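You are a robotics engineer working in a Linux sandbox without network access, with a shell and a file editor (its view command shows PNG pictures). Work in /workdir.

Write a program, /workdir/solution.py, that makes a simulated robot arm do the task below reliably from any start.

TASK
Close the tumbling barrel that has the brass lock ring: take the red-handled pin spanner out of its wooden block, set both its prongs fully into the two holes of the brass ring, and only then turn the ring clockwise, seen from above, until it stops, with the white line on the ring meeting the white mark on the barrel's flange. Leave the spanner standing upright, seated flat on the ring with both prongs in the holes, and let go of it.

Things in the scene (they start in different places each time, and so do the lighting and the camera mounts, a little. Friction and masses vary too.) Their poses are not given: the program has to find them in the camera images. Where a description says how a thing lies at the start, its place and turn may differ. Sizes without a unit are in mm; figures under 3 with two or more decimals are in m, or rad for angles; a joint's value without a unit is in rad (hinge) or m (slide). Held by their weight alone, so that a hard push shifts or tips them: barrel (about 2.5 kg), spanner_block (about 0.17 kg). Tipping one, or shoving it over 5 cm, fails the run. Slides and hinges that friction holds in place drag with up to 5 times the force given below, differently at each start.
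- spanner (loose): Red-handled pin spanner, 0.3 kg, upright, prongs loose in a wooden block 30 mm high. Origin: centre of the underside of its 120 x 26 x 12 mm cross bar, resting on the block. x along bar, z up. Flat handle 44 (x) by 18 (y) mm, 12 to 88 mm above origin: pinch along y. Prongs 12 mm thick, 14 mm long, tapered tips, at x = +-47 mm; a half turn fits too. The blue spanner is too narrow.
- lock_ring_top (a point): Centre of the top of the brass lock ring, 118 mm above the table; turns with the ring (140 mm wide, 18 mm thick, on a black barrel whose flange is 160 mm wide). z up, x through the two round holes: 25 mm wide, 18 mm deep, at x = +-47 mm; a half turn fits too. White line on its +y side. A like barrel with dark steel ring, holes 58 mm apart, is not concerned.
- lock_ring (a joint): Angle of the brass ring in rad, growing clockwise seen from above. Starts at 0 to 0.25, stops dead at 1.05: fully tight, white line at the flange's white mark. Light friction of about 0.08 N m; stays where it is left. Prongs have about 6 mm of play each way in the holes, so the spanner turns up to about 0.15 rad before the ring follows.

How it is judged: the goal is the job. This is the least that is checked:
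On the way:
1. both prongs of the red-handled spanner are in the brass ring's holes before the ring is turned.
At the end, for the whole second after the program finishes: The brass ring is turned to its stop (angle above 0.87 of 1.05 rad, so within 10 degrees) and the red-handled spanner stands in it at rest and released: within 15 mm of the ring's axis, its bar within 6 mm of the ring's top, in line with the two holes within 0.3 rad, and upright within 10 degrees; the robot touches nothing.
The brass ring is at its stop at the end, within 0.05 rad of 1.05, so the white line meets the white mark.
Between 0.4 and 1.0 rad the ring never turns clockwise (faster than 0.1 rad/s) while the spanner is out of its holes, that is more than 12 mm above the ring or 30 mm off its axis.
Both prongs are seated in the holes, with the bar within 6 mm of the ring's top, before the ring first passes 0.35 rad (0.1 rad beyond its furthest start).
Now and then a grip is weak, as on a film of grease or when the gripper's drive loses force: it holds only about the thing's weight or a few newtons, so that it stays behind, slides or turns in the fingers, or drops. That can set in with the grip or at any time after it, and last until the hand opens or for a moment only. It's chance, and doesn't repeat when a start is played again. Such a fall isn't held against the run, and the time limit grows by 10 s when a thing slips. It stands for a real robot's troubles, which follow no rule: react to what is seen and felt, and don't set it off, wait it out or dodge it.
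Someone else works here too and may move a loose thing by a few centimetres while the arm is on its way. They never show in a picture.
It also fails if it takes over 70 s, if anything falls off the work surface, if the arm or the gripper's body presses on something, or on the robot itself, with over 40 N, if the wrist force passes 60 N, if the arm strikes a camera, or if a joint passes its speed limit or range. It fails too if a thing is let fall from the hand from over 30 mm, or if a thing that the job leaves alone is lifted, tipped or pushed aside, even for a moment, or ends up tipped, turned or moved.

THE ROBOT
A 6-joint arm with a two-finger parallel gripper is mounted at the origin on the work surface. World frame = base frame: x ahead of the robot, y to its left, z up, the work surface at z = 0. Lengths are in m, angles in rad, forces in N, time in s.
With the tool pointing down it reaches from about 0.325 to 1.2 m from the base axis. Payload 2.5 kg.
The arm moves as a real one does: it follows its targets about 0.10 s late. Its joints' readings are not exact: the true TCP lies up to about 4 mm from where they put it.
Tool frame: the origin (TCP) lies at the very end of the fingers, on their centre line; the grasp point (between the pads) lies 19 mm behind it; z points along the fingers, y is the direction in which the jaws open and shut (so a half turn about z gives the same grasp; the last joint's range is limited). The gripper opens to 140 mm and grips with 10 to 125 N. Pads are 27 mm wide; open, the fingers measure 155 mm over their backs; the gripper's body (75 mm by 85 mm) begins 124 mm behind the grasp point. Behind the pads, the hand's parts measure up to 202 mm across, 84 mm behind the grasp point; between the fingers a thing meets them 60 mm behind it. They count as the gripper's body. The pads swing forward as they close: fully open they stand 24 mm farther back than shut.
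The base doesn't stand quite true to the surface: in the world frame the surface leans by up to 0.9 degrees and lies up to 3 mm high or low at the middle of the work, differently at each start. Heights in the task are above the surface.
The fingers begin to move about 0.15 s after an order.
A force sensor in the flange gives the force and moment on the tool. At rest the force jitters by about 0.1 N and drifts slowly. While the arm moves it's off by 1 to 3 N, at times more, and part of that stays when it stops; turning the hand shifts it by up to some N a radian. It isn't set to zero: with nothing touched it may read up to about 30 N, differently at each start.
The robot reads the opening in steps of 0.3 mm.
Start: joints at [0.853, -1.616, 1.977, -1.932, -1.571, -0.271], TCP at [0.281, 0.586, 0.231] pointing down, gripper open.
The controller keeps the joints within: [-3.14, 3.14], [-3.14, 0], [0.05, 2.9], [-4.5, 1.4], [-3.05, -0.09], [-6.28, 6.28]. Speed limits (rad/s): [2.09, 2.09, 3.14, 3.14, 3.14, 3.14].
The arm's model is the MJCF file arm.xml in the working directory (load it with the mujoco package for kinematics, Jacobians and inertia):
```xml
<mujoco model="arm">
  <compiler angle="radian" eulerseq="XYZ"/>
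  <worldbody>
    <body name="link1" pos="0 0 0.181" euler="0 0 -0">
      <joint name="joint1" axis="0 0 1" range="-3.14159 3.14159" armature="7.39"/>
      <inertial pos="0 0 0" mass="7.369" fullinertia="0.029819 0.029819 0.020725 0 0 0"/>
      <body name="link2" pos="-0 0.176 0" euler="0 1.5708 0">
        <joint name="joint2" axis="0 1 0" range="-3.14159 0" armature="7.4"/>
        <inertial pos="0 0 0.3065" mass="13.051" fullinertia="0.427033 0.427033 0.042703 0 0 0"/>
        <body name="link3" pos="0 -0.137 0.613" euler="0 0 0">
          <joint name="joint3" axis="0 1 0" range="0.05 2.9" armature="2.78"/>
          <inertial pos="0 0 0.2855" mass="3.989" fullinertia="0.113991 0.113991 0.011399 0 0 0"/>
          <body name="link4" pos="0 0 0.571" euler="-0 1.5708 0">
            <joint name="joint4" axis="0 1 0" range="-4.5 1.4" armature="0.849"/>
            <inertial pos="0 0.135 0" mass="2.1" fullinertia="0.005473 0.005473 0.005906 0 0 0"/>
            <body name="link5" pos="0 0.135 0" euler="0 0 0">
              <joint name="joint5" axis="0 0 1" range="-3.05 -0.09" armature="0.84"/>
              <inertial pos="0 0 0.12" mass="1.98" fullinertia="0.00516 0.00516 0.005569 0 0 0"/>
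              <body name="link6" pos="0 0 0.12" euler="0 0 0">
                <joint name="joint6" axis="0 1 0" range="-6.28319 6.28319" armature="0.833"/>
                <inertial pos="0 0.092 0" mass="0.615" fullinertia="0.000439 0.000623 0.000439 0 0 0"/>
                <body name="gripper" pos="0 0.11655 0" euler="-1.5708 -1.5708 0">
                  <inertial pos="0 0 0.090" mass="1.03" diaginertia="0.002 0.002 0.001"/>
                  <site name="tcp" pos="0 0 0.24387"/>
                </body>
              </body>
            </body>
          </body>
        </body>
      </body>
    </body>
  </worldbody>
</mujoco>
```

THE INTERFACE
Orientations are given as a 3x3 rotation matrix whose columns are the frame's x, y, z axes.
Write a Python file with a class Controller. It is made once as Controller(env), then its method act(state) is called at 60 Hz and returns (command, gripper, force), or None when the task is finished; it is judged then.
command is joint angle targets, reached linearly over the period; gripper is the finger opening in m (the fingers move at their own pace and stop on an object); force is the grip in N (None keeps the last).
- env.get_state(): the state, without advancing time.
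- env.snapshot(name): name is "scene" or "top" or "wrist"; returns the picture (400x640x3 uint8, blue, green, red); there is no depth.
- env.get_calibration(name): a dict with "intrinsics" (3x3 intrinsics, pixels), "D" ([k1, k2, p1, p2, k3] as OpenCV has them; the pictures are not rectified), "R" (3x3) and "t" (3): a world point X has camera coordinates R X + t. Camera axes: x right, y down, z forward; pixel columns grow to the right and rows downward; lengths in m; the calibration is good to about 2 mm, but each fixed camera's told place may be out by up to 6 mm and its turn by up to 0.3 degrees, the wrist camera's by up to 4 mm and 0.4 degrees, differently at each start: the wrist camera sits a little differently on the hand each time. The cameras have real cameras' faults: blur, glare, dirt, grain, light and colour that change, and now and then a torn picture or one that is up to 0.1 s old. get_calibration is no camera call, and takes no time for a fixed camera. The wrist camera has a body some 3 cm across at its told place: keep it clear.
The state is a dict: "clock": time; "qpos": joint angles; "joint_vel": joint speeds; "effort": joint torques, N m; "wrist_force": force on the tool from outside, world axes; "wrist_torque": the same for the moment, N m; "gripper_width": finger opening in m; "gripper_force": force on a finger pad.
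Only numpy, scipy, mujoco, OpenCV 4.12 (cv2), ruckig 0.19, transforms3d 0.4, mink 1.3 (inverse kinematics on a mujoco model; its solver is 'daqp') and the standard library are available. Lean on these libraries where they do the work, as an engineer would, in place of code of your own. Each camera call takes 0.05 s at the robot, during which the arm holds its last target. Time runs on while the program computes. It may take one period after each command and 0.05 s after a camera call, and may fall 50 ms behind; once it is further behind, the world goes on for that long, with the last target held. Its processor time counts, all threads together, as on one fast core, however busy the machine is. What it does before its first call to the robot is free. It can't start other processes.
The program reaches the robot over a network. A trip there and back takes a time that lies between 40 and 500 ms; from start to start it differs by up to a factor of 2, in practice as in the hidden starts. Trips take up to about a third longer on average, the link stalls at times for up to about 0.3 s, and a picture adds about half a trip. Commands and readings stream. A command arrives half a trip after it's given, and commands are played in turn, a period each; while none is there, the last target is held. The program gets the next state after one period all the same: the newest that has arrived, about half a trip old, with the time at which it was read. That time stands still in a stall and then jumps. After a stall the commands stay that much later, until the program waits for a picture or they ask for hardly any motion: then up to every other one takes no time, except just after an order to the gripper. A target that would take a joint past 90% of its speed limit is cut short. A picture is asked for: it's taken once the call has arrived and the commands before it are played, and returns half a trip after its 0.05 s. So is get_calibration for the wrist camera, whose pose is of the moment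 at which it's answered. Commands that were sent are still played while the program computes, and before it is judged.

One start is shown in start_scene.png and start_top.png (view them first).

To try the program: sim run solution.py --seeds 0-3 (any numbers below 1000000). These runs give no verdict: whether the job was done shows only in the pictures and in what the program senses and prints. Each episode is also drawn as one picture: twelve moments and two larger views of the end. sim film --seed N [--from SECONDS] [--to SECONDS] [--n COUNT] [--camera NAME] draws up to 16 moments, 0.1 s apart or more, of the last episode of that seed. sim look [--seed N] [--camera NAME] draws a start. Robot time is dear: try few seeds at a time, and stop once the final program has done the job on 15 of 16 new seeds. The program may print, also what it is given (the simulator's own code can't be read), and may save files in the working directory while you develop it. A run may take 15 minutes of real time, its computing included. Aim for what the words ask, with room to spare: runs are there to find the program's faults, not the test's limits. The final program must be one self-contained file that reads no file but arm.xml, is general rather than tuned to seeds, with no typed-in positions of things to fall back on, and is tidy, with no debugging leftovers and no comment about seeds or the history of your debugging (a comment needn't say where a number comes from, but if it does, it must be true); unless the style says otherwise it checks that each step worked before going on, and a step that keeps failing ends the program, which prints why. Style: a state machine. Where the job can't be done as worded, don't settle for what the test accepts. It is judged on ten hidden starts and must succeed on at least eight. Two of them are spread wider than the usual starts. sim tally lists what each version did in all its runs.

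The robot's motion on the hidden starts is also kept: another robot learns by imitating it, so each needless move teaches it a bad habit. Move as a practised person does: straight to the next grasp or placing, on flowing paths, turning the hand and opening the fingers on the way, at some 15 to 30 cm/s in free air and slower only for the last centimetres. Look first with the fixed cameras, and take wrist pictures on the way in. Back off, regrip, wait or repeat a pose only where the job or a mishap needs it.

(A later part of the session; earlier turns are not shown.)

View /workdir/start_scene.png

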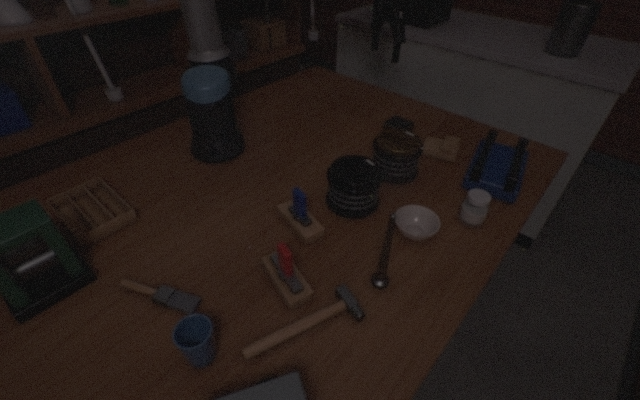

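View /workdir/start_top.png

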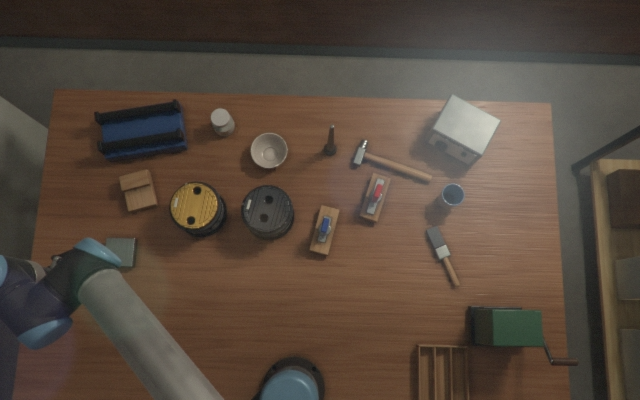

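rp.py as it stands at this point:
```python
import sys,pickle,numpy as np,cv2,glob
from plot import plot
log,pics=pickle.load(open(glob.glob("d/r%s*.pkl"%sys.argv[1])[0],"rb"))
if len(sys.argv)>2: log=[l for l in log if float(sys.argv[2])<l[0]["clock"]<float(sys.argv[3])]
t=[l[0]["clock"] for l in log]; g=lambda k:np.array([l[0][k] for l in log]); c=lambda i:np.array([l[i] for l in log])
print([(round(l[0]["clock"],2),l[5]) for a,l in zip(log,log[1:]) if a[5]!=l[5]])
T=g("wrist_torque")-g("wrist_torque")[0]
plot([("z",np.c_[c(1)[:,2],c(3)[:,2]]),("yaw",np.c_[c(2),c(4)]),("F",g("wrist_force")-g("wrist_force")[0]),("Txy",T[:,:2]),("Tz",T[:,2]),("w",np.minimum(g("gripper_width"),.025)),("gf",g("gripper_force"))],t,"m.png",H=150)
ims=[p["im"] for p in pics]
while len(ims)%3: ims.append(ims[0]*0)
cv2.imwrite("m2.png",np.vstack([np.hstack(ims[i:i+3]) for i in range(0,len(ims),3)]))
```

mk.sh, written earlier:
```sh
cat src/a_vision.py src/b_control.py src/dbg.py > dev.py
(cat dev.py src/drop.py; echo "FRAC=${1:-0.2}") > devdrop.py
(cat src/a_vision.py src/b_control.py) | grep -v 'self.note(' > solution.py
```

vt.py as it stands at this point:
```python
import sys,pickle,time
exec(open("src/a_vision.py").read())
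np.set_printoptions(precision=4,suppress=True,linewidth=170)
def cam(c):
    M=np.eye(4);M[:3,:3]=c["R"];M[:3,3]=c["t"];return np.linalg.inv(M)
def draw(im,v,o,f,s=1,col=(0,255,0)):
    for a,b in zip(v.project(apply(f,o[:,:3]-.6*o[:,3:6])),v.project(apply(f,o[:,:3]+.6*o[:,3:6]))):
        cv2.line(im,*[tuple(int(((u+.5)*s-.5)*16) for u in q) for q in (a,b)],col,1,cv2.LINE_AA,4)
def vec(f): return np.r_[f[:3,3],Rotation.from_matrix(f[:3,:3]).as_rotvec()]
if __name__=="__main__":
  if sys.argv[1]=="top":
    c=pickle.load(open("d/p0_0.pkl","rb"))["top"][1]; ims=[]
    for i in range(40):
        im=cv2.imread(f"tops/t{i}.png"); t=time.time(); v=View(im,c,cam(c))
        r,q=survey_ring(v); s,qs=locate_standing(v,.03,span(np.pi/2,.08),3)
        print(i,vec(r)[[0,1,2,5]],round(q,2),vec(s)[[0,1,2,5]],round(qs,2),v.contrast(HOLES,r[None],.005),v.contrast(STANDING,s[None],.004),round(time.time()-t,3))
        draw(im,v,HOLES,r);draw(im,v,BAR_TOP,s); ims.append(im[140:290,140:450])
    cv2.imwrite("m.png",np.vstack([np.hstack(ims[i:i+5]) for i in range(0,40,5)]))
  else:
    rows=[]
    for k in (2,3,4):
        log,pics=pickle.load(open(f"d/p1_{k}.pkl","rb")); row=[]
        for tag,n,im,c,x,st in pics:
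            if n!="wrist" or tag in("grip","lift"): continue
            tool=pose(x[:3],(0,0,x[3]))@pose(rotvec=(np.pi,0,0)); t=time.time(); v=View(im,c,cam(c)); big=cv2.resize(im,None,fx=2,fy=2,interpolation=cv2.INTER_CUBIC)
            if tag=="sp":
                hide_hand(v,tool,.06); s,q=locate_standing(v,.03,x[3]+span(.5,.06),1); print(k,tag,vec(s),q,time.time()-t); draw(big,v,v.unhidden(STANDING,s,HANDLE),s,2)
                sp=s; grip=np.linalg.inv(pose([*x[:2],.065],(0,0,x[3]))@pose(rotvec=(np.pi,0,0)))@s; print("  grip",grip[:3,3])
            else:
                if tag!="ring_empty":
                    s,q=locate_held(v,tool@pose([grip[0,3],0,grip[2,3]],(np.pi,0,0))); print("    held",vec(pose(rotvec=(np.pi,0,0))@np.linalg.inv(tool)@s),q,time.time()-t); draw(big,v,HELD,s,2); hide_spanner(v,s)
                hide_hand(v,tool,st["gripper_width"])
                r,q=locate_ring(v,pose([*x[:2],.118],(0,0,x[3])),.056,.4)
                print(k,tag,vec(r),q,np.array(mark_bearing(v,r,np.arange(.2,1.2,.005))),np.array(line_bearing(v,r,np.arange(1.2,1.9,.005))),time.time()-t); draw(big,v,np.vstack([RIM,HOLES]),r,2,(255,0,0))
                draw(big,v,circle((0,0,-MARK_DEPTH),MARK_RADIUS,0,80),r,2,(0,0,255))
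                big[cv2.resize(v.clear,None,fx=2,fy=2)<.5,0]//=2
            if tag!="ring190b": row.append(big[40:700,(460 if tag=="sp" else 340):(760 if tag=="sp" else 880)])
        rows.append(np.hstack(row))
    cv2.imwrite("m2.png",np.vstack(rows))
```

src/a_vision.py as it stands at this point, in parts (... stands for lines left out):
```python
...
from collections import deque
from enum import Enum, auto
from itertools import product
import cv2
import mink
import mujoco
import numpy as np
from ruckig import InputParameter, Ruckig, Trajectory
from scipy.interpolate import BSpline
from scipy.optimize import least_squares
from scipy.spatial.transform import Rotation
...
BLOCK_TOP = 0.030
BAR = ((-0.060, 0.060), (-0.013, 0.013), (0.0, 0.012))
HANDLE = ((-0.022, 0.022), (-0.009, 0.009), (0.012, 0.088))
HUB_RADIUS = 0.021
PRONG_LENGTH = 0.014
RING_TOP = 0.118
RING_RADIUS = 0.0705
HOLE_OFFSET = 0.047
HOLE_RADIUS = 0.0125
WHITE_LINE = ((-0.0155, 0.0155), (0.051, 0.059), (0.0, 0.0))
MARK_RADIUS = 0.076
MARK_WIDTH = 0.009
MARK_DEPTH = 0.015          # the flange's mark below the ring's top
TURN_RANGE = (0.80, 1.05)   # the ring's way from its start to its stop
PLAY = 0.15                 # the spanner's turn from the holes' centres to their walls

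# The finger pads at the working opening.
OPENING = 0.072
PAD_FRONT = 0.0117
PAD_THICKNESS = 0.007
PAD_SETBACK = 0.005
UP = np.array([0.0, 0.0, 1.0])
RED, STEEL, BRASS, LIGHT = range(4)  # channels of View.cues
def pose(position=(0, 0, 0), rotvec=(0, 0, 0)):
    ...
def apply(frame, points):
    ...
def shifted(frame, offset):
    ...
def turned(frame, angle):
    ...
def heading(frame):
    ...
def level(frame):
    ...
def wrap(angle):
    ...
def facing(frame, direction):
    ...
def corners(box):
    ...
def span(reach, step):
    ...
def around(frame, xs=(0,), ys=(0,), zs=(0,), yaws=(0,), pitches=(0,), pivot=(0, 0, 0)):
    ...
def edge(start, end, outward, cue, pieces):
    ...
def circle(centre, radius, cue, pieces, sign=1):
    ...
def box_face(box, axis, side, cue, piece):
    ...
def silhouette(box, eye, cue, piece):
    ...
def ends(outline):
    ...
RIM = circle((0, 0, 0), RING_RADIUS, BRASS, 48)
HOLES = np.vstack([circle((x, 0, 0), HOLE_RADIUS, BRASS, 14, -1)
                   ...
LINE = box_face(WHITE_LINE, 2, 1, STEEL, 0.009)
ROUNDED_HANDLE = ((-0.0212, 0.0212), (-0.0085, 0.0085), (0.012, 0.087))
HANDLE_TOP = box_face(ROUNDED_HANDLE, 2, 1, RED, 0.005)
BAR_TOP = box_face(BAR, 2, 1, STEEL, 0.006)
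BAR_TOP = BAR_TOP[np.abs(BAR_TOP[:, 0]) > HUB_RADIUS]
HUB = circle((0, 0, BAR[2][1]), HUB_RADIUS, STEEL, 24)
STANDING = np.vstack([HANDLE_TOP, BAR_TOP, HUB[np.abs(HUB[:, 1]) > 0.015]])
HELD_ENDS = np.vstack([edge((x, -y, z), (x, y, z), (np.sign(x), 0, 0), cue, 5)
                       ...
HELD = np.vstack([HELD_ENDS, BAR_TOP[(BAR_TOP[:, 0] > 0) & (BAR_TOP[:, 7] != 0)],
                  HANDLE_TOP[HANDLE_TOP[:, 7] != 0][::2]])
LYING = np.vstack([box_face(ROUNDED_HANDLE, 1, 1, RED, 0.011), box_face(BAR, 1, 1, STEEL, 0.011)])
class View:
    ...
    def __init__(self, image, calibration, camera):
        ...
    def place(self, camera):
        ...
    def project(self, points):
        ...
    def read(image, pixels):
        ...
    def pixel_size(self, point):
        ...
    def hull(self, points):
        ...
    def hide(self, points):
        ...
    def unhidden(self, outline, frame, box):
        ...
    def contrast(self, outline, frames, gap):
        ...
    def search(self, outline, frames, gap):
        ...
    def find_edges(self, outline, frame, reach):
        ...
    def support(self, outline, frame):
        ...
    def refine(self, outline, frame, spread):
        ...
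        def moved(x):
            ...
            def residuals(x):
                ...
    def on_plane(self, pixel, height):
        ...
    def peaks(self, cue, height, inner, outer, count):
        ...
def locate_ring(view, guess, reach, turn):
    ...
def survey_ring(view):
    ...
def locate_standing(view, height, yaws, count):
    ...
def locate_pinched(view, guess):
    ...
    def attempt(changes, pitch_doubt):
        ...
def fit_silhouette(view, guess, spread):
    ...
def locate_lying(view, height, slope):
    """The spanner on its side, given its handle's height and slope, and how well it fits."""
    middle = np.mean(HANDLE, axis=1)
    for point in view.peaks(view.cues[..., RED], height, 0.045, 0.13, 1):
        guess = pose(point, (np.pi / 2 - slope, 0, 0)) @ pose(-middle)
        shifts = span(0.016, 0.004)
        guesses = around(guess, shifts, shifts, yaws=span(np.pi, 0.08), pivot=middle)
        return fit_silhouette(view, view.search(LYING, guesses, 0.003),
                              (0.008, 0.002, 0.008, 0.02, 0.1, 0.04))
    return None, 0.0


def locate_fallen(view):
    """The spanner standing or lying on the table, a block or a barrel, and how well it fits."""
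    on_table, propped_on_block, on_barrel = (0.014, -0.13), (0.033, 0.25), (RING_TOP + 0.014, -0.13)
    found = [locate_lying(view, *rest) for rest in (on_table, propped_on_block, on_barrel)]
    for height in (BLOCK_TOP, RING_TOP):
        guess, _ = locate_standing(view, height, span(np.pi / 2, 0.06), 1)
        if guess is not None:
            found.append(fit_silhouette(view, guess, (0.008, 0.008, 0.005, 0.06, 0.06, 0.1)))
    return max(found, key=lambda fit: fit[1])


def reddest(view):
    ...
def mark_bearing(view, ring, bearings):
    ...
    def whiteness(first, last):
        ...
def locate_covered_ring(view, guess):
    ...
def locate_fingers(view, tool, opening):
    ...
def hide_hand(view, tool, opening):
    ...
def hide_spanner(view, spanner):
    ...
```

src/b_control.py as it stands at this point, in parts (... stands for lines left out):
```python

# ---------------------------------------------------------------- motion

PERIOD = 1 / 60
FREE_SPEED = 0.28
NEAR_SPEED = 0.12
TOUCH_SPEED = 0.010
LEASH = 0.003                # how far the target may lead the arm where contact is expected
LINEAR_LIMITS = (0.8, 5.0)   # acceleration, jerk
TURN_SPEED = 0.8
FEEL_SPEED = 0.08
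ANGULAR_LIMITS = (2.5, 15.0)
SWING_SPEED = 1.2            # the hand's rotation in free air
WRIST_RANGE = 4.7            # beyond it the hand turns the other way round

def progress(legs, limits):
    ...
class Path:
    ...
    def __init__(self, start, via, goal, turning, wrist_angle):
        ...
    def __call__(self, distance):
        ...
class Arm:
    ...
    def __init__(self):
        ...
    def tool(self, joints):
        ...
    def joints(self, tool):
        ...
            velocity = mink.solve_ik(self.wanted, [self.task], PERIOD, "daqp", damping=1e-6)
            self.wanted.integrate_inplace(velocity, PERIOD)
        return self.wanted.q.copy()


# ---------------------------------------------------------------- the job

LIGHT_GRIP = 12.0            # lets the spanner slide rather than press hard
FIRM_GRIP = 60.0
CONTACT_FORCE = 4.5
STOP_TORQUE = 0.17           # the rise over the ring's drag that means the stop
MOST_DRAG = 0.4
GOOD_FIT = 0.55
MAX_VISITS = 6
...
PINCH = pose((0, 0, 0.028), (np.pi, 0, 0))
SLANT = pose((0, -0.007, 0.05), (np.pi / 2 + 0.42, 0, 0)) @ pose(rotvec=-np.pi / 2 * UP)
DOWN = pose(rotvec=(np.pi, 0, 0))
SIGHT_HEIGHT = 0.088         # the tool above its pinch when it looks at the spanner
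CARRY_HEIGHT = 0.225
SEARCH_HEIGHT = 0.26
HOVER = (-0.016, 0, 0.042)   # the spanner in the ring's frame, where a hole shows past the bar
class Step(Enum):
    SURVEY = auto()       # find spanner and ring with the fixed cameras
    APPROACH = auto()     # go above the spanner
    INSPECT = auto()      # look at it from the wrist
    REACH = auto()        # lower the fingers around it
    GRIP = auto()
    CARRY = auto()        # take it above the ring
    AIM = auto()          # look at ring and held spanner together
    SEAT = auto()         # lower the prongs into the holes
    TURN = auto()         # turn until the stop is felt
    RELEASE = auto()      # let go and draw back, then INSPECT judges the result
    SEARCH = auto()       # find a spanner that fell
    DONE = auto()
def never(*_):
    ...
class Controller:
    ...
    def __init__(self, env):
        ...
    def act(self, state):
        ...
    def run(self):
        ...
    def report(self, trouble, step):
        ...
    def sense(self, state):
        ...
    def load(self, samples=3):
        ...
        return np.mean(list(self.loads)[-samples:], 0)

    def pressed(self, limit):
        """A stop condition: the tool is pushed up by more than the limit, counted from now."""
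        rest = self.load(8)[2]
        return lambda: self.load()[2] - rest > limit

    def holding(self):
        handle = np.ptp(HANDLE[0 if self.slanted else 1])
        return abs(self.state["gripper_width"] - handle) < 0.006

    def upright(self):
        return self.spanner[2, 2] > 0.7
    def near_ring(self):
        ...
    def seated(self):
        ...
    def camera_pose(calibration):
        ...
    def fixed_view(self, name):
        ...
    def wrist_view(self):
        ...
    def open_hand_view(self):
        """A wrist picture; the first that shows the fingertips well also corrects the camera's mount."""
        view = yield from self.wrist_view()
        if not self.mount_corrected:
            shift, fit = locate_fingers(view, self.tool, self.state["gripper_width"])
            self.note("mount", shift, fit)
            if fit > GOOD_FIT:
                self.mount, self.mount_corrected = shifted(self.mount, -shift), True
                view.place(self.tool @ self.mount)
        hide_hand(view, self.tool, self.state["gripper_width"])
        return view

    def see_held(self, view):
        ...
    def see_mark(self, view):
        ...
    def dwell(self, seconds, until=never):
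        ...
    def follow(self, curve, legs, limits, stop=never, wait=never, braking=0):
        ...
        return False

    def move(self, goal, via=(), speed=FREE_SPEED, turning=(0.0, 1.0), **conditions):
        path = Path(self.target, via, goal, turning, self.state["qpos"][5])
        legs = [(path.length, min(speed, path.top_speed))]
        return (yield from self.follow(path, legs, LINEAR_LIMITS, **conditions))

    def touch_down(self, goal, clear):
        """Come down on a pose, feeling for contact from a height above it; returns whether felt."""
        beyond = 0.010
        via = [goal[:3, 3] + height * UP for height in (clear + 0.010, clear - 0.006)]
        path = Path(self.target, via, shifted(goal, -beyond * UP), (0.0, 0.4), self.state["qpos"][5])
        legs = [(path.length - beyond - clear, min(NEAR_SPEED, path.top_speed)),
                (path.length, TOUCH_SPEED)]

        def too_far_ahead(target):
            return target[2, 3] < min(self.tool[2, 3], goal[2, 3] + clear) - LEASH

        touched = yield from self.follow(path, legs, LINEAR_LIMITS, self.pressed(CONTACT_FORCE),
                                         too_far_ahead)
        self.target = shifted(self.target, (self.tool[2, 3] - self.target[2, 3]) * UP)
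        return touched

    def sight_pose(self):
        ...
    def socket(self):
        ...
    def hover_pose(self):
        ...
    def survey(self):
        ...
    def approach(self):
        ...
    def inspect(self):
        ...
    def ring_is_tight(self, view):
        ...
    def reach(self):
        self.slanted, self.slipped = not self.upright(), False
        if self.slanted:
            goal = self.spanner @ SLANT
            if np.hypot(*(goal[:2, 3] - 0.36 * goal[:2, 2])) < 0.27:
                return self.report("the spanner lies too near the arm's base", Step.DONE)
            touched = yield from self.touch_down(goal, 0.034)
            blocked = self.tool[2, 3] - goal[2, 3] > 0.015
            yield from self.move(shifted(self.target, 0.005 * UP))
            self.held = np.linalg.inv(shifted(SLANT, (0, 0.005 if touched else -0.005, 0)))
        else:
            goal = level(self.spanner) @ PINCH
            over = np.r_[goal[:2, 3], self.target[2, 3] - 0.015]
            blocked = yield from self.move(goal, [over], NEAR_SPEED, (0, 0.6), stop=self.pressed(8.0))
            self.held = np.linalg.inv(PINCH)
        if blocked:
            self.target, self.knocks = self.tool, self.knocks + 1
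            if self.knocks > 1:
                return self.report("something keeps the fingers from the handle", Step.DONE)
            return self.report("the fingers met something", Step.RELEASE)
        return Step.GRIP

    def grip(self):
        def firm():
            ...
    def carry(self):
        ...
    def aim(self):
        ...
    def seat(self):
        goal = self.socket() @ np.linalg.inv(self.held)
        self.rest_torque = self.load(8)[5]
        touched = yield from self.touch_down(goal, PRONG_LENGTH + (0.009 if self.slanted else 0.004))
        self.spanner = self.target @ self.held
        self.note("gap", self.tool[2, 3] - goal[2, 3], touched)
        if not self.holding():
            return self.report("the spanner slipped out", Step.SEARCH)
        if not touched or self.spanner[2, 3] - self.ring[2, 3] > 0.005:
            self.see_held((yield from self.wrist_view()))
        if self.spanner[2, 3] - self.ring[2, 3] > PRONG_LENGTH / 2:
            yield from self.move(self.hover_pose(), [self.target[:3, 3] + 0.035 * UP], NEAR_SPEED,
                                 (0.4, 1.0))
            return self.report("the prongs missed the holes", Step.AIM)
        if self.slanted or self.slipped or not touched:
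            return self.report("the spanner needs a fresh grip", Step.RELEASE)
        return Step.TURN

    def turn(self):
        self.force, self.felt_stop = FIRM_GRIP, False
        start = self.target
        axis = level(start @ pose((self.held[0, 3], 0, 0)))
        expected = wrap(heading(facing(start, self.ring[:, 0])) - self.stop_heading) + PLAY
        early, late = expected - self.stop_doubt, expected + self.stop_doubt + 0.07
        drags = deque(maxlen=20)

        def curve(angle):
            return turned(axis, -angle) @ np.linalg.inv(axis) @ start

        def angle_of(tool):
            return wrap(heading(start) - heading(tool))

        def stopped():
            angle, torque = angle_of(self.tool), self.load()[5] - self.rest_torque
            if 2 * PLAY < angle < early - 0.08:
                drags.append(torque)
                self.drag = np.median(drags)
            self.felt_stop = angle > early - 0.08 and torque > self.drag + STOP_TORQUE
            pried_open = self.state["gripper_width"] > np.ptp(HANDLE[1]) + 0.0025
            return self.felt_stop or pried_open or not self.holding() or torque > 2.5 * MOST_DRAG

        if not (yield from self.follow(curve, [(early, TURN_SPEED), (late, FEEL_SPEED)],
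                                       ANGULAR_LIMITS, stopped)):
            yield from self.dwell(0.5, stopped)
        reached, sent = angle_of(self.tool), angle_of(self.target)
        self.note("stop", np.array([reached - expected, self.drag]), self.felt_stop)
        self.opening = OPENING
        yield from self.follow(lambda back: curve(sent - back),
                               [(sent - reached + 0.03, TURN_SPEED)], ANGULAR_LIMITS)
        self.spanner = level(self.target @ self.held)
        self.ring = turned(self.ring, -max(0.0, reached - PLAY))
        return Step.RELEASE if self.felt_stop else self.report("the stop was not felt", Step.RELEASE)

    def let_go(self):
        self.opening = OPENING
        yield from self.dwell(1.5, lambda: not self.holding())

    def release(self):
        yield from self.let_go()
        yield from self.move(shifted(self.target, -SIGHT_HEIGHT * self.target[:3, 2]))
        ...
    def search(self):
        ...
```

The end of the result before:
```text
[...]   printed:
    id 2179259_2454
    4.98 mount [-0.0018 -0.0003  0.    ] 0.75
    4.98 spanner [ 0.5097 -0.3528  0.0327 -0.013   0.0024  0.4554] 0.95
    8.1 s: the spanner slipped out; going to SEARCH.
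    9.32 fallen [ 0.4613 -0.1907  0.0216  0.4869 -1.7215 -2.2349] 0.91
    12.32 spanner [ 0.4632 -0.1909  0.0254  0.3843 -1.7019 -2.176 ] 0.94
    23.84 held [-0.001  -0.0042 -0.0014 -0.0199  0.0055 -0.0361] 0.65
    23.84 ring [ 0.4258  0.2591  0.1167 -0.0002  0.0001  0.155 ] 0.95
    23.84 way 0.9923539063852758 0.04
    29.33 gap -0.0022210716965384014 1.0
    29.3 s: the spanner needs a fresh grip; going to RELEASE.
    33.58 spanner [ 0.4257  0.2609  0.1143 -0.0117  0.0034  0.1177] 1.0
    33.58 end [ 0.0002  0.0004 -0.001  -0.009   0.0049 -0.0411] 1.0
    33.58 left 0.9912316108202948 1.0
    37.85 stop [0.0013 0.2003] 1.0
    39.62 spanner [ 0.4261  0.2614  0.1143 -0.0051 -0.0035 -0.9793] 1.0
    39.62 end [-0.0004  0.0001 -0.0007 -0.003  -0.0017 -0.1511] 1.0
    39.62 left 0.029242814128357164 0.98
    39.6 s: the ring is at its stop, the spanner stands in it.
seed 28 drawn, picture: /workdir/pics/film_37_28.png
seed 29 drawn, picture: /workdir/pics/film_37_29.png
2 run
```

```bash
cd /workdir; python rp.py 2179259_2454 12 41; sim film --seed 28 --from 10.2 --to 10.8 --n 2;python - <<'E'
exec(open("vt.py").read().split("if __name__")[0])
for i,idx in (("2168880_14453",(2,)),("2169035_15196",(2,))):
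    log,pics=pickle.load(open(f"d/r{i}.pkl","rb"))
    for k in idx:
        p=pics[k]; v=View(p["im"],p["cal"],p["tool"]@p["mount"]); hide_hand(v,p["tool"],.072)
        for r in ((.011,-.05),(.008,0),(.033,.25)):
            s,q=locate_lying(v,*r); print(i,k,s[:3,3],s[2,:3],round(q,2))
E
```

View /workdir/m.png

View /workdir/pics/film_37_28.png

```text
[(12.07, 'REACH'), (17.91, 'GRIP'), (18.36, 'CARRY'), (23.38, 'AIM'), (23.57, 'SEAT'), (29.33, 'RELEASE'), (30.6, 'APPROACH'), (33.16, 'INSPECT'), (33.3, 'REACH'), (34.67, 'GRIP'), (35.25, 'TURN'), (38.35, 'RELEASE'), (39.15, 'INSPECT')]
picture: /workdir/pics/part_3_28.png
2168880_14453 2 [ 0.4894 -0.2265  0.011 ] [0.0032 0.9993 0.0372] 0.83
2168880_14453 2 [ 0.4893 -0.2262  0.0082] [0.0044 0.9985 0.054 ] 0.83
2168880_14453 2 [ 0.4903 -0.2254  0.0168] [0.1313 0.9732 0.1887] 0.74
2169035_15196 2 [0.6007 0.0604 0.0145] [ 0.026   0.9957 -0.0888] 0.7
2169035_15196 2 [0.599  0.0576 0.0108] [0.0214 0.9958 0.0894] 0.75
2169035_15196 2 [0.6002 0.0574 0.017 ] [-0.0134  0.9845  0.1746] 0.68
```

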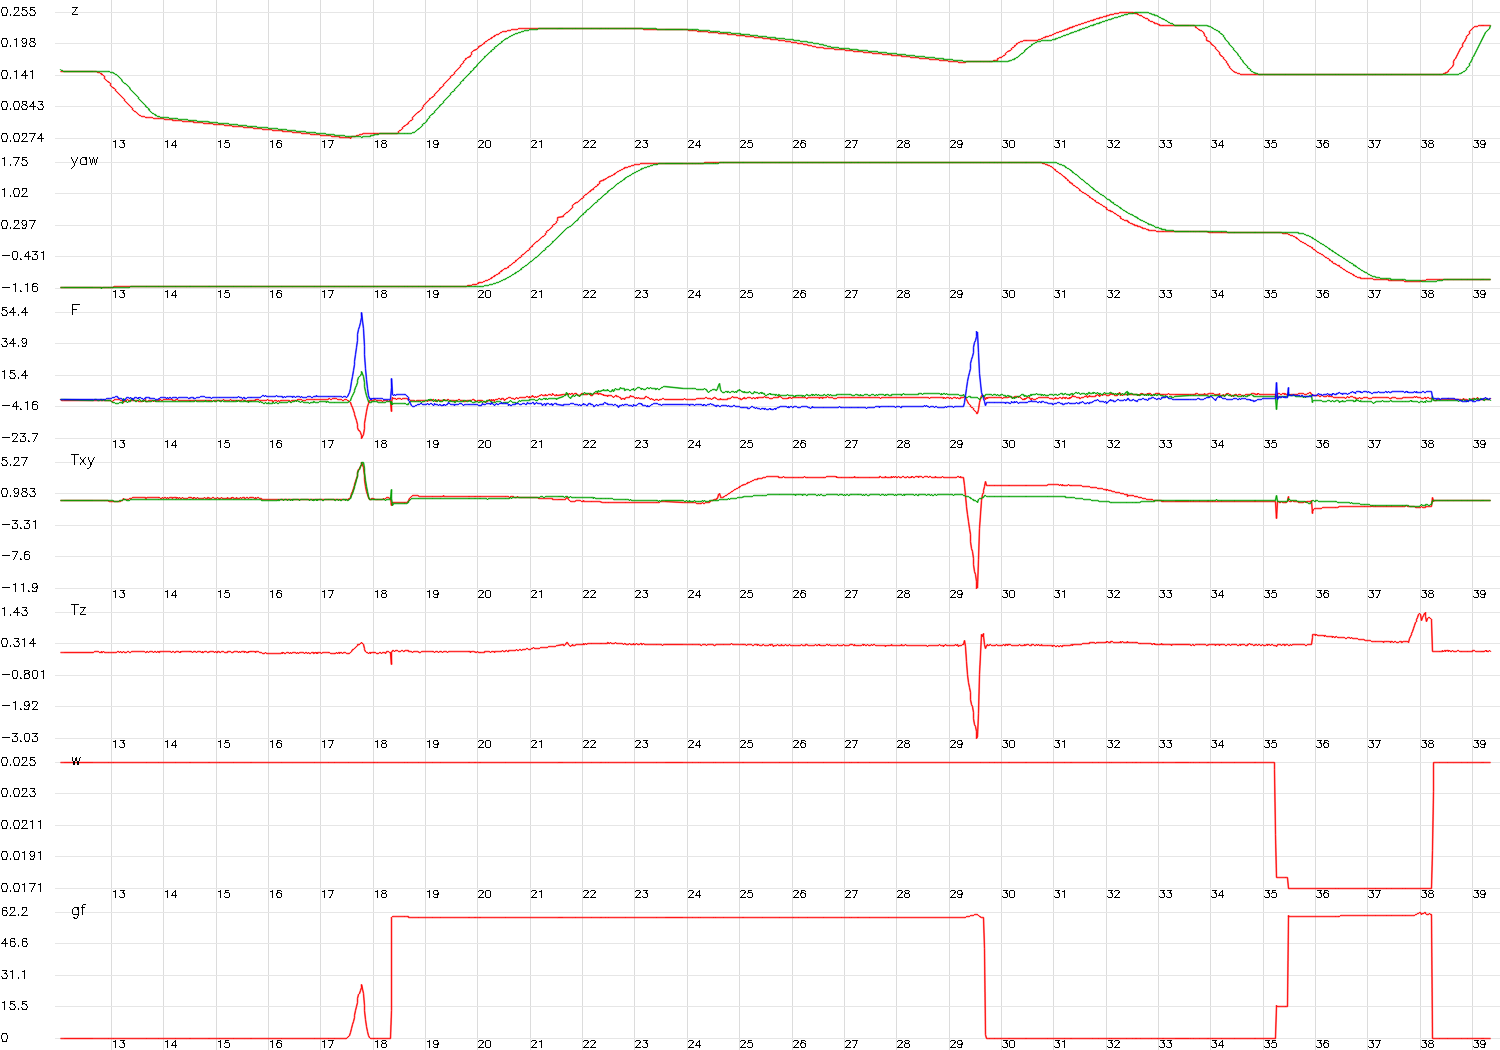

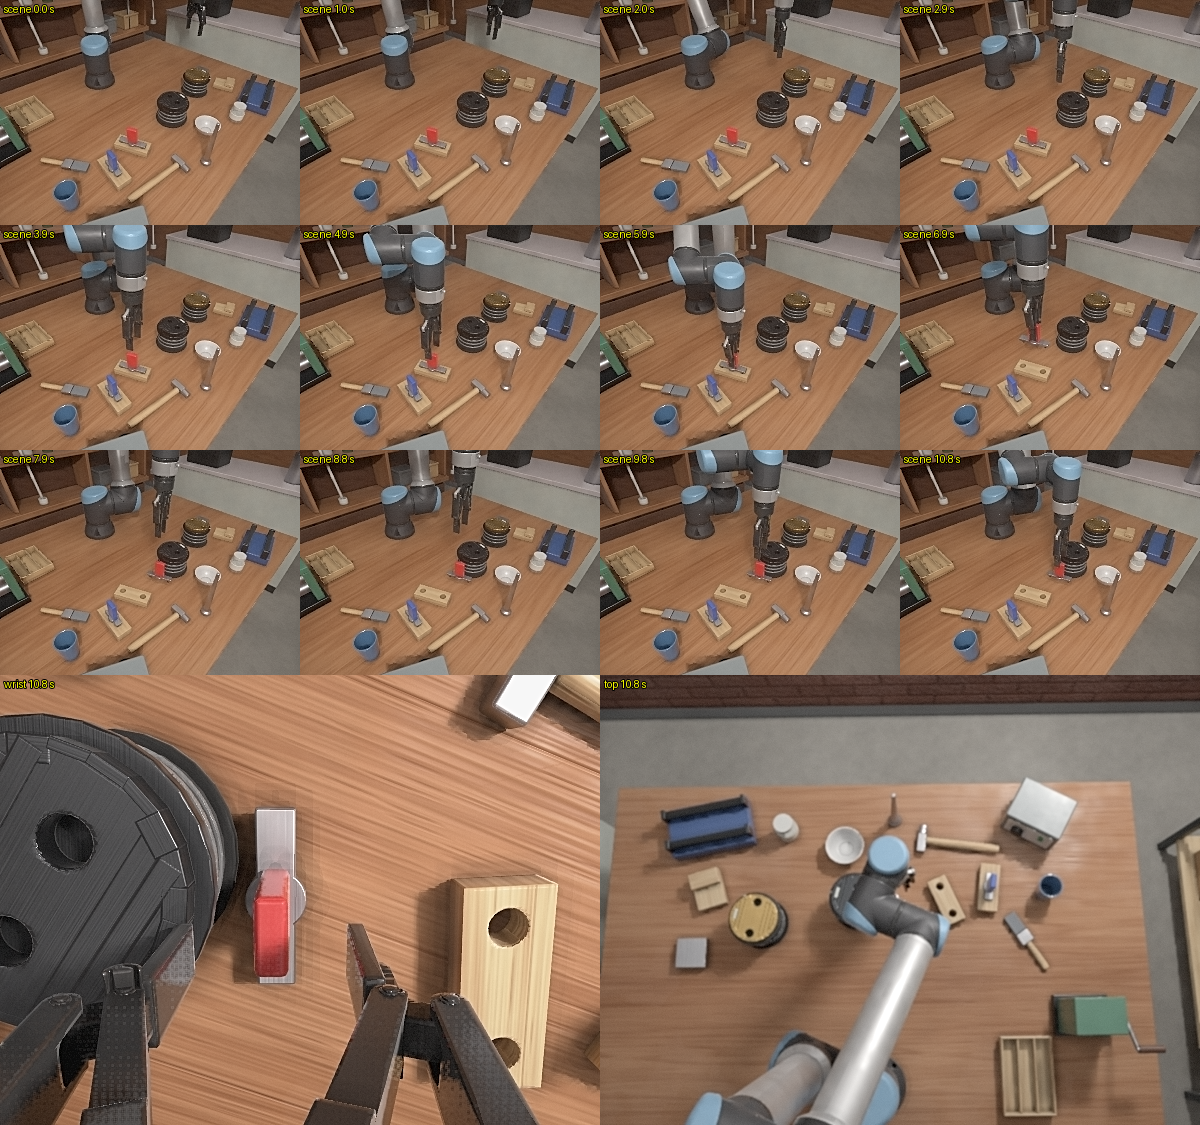

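```bash
cd /workdir; python - <<'E'
s=open("src/a_vision.py").read()
s=s.replace("(0.014, -0.13), (0.033, 0.25), (RING_TOP + 0.014, -0.13)","(0.010, -0.03), (0.033, 0.25), (RING_TOP + 0.010, -0.03)").replace("(0.008, 0.002, 0.008, 0.02, 0.1, 0.04)","(0.008, 0.002, 0.008, 0.01, 0.1, 0.04)").replace("MARK_DEPTH = 0.015","MARK_DEPTH = 0.018")
s=s.replace("for height in (BLOCK_TOP, RING_TOP):","for height in (PRONG_LENGTH, BLOCK_TOP, RING_TOP):")
open("src/a_vision.py","w").write(s)
s=open("src/b_control.py").read()
s=s.replace("def touch_down(self, goal, clear):","def touch_down(self, goal, clear, leash, beyond=0.010):").replace("        beyond = 0.010\n","").replace("clear) - LEASH","clear) - leash")
s=s.replace("LEASH = 0.003                # how far the target may lead the arm where contact is expected\n","# How far the target may lead the arm where contact is expected, which bounds the force.\nLEASH = 0.003\nSHORT_LEASH = 0.002\n")
s=s.replace("self.touch_down(goal, 0.034)","self.touch_down(goal, 0.034, SHORT_LEASH)")
s=s.replace("        touched = yield from self.touch_down(goal, PRONG_LENGTH + (0.009 if self.slanted else 0.004))","        doubt, leash = (0.007, SHORT_LEASH) if self.slanted else (0.004, LEASH)\n        touched = yield from self.touch_down(goal, PRONG_LENGTH + doubt, leash)")
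s=s.replace('''        handle = np.ptp(HANDLE[0 if self.slanted else 1])
        return abs(self.state["gripper_width"] - handle) < 0.006
''','''        return abs(self.state["gripper_width"] - self.handle_width()) < 0.006
''').replace('''    def holding(self):''','''    def handle_width(self):
        return np.ptp(HANDLE[0 if self.slanted else 1])

    def holding(self):''')
s=s.replace('''not self.upright(), False
''','''not self.upright(), False
        self.opening = self.handle_width() + CLEARANCE
''').replace('''            over = np.r_[goal[:2, 3], self.target[2, 3] - 0.015]
            blocked = yield from self.move(goal, [over], NEAR_SPEED, (0, 0.6), stop=self.pressed(8.0))
''','''            if self.spanner[2, 3] < BLOCK_TOP - 0.011:   # fallen to the table, perhaps hemmed in
                blocked = yield from self.touch_down(goal, 0.074, SHORT_LEASH, beyond=0.0)
            else:
                over = np.r_[goal[:2, 3], self.target[2, 3] - 0.015]
                blocked = yield from self.move(goal, [over], NEAR_SPEED, (0, 0.6), stop=self.pressed(8.0))
''').replace("if self.spanner[2, 3] < BLOCK_TOP - 0.011:   # fallen to the table, perhaps hemmed in","if self.visits[Step.SEARCH] and self.spanner[2, 3] < RING_TOP / 2:   # perhaps hemmed in")
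s=s.replace('''self.felt_stop)
        self.opening = OPENING''','''self.felt_stop)
        self.opening = self.handle_width() + CLEARANCE''').replace('''    def let_go(self):
        self.opening = OPENING''','''    def let_go(self):
        self.opening = self.handle_width() + CLEARANCE''').replace("LIGHT_GRIP = 12.0 ","CLEARANCE = 0.026            # the opening beyond the handle's width, once its place is known\nLIGHT_GRIP = 12.0 ")
s=s.replace("if not self.mount_corrected:","if not self.mount_corrected and self.opening == OPENING:")
s=s.replace('''self.state["gripper_width"] > np.ptp(HANDLE[1]) + 0.0025''','''self.state["gripper_width"] > self.handle_width() + 0.0025''')
s=s.replace("            # lets the spanner slide rather than press hard","")
open("src/b_control.py","w").write(s)
E
cat > src/fault.py <<'E'

_B2=Controller
class Controller(_B2):
    _done=False; _k=0
    def seat(s):
        if MODE=="miss" and not s._done: s._done=True; s.ring=shifted(s.ring,(.012,-.014,0))
        return (yield from super().seat())
    def grip(s):
        if MODE in("slide","pitch") and not s._done:
            s._done=True
            yield from s.move(shifted(s.target,.024*UP) if MODE=="slide" else s.target@pose((0.004,0,-.012),(0,.2,0)))
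            if MODE=="pitch":
                r=yield from super().grip(); return r
        return (yield from super().grip())
    def act(s,st):
        r=super().act(st)
        if r and MODE=="turn" and s._step=="TURN" and not s._done:
            s._k+=1
            if s._k>45: return r[0],.023,r[2]
        if s._k and s._step!="TURN": s._done=True
        return r
E
sh mk.sh; n=30; for m in miss slide pitch turn; do (cat dev.py src/fault.py; echo "MODE='$m'") > dev_$m.py; echo == $m; sim run dev_$m.py --seeds $n | grep -v picture; n=$((n+1)); done
```

```text
== miss
seed 30: ran (19.5 s, 0.17 s of it while the program computed)
  peaks (forces smoothed over 0.04 s; joint_speed as a share of its limit): {'wrist_N': 27.99, 'joint_speed': 0.34}
  printed:
    id 2180425_4290
    4.17 mount [-0.0002 -0.0011  0.    ] 1.0
    4.17 spanner [ 0.4715 -0.1624  0.0234 -0.0049 -0.0066  0.1058] 1.0
    8.55 held [-0.0001 -0.0005  0.0052  0.0016 -0.0006  0.0069] 0.88
    8.55 ring [ 0.4432  0.2146  0.1122 -0.0003 -0.0012  0.3713] 1.0
    8.55 way 0.805741913290362 0.04
    9.74 gap 0.015851007833292297 1.0
    10.18 held [-0.0005  0.0003 -0.0009  0.0024  0.0001  0.0007] 0.95
    10.8 s: the prongs missed the holes; going to AIM.
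    11.22 held [-0.0002  0.0001 -0.0004  0.001   0.0004 -0.0018] 0.98
    11.22 ring [ 0.443   0.2145  0.112  -0.0008 -0.001   0.3751] 1.0
    11.22 way 0.7995638999588299 0.04
    13.88 gap 0.0006581638949259283 1.0
    16.28 stop [ 0.0035 -0.0544] 1.0
    18.05 spanner [ 0.4444  0.2151  0.1097  0.0025 -0.0075 -0.5814] 1.0
    18.05 end [ 0.0011 -0.0004 -0.0014  0.0029 -0.0054 -0.139 ] 1.0
    18.05 left 0.0019850831328538376 0.95
    18.1 s: the ring is at its stop, the spanner stands in it.
1 run
== slide
seed 31: ran (22.18 s, 0.23 s of it while the program computed)
  peaks (forces smoothed over 0.04 s; joint_speed as a share of its limit): {'wrist_N': 26.57, 'joint_speed': 0.42}; upsets: ['barrel was moved 18 mm at 9.5 s']
  printed:
    id 2180669_5224
    4.76 mount [0.0031 0.0023 0.    ] 1.0
    4.76 spanner [ 0.3635 -0.3087  0.0241 -0.0007 -0.0047  0.1522] 0.92
    10.20 held [ 0.0006 -0.0002 -0.0187  0.     -0.0017 -0.0019] 1.0
    10.20 ring [ 0.6414  0.1299  0.1204 -0.0002 -0.0004  0.3187] 1.0
    10.20 way 0.903994406901113 0.04
    12.63 gap 0.0031570743265575685 1.0
    12.6 s: the spanner needs a fresh grip; going to RELEASE.
    14.91 spanner [ 0.642   0.1301  0.1203  0.0017 -0.0071  0.3097] 0.92
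    14.91 end [ 0.0011 -0.     -0.0006  0.0012 -0.0075 -0.0145] 1.0
    14.91 left 0.90946870152165 1.0
    18.95 stop [-0.006   0.3514] 1.0
    20.74 spanner [ 0.6412  0.1301  0.1198  0.0053 -0.0045 -0.727 ] 1.0
    20.74 end [ 0.0013 -0.0007 -0.0017  0.0065 -0.0011 -0.1381] 1.0
    20.74 left -0.0036438336016795247 1.0
    20.7 s: the ring is at its stop, the spanner stands in it.
1 run
== pitch
seed 32: ran (21.59 s, 0.39 s of it while the program computed)
  peaks (forces smoothed over 0.04 s; joint_speed as a share of its limit): {'wrist_N': 17.11, 'joint_speed': 0.39}
  printed:
    id 2180949_6107
    4.46 mount [ 0.0012 -0.0017  0.    ] 0.5
    4.46 spanner [ 0.5276 -0.2259  0.0283  0.0034  0.0007  0.2519] 0.94
    9.28 held [-0.0098  0.0013 -0.0064  0.0005  0.1854 -0.0002] 0.98
    9.28 ring [ 0.6268  0.1195  0.1207  0.0004 -0.      0.1662] 0.93
    9.28 way 0.9218855020562375 0.04
    12.12 gap 0.001554506090602925 1.0
    12.1 s: the spanner needs a fresh grip; going to RELEASE.
    14.27 mount [ 0.0009 -0.0012  0.    ] 0.88
    14.27 spanner [ 0.6255  0.1193  0.1183  0.0023 -0.0012  0.1571] 1.0
    14.27 end [ 0.0002  0.0005 -0.0018  0.0019  0.0002 -0.02  ] 1.0
    14.27 left 0.9378384965337174 1.0
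    18.36 stop [0.0038 0.4889] 1.0
    20.12 spanner [ 0.6268  0.1195  0.1172  0.0069 -0.0052 -0.9297] 0.92
    20.12 end [ 0.0001 -0.0001 -0.0028  0.0079 -0.0034 -0.1605] 1.0
    20.12 left -0.008421111695776862 1.0
    20.1 s: the ring is at its stop, the spanner stands in it.
1 run
== turn
seed 33: ran (21.09 s, 0.18 s of it while the program computed)
  peaks (forces smoothed over 0.04 s; joint_speed as a share of its limit): {'wrist_N': 17.98, 'joint_speed': 0.35}; upsets: ['barrel was moved 18 mm at 7.9 s']
  printed:
    id 2181254_6990
    4.14 mount [ 0.005  -0.0009  0.    ] 0.92
    4.14 spanner [ 0.4572 -0.1693  0.0262 -0.0008  0.0064 -0.5004] 0.92
    8.31 held [ 0.0005 -0.0002  0.004   0.0009  0.003   0.0001] 0.95
    8.31 ring [0.647  0.1375 0.1142 0.0003 0.0006 0.1246] 1.0
    8.31 way 0.9638220014570319 0.04
    10.97 gap 0.0004922084057935316 1.0
    12.03 stop [-0.6631  0.3866] 0.0
    12.9 s: the stop was not felt; going to RELEASE.
    14.53 spanner [ 0.6469  0.1386  0.111   0.0015  0.0041 -0.3554] 0.9
    14.53 end [ 0.0006  0.     -0.0031  0.001   0.0022 -0.1444] 1.0
    14.53 left 0.6382871970182267 1.0
    17.98 stop [0.0014 0.3932] 1.0
    19.67 spanner [ 0.6478  0.1393  0.111  -0.0017  0.0032 -1.0027] 0.98
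    19.67 end [ 0.0005  0.0004 -0.003  -0.0019  0.0011 -0.1356] 1.0
    19.67 left -0.0077985165036293935 1.0
    19.7 s: the ring is at its stop, the spanner stands in it.
1 run
```

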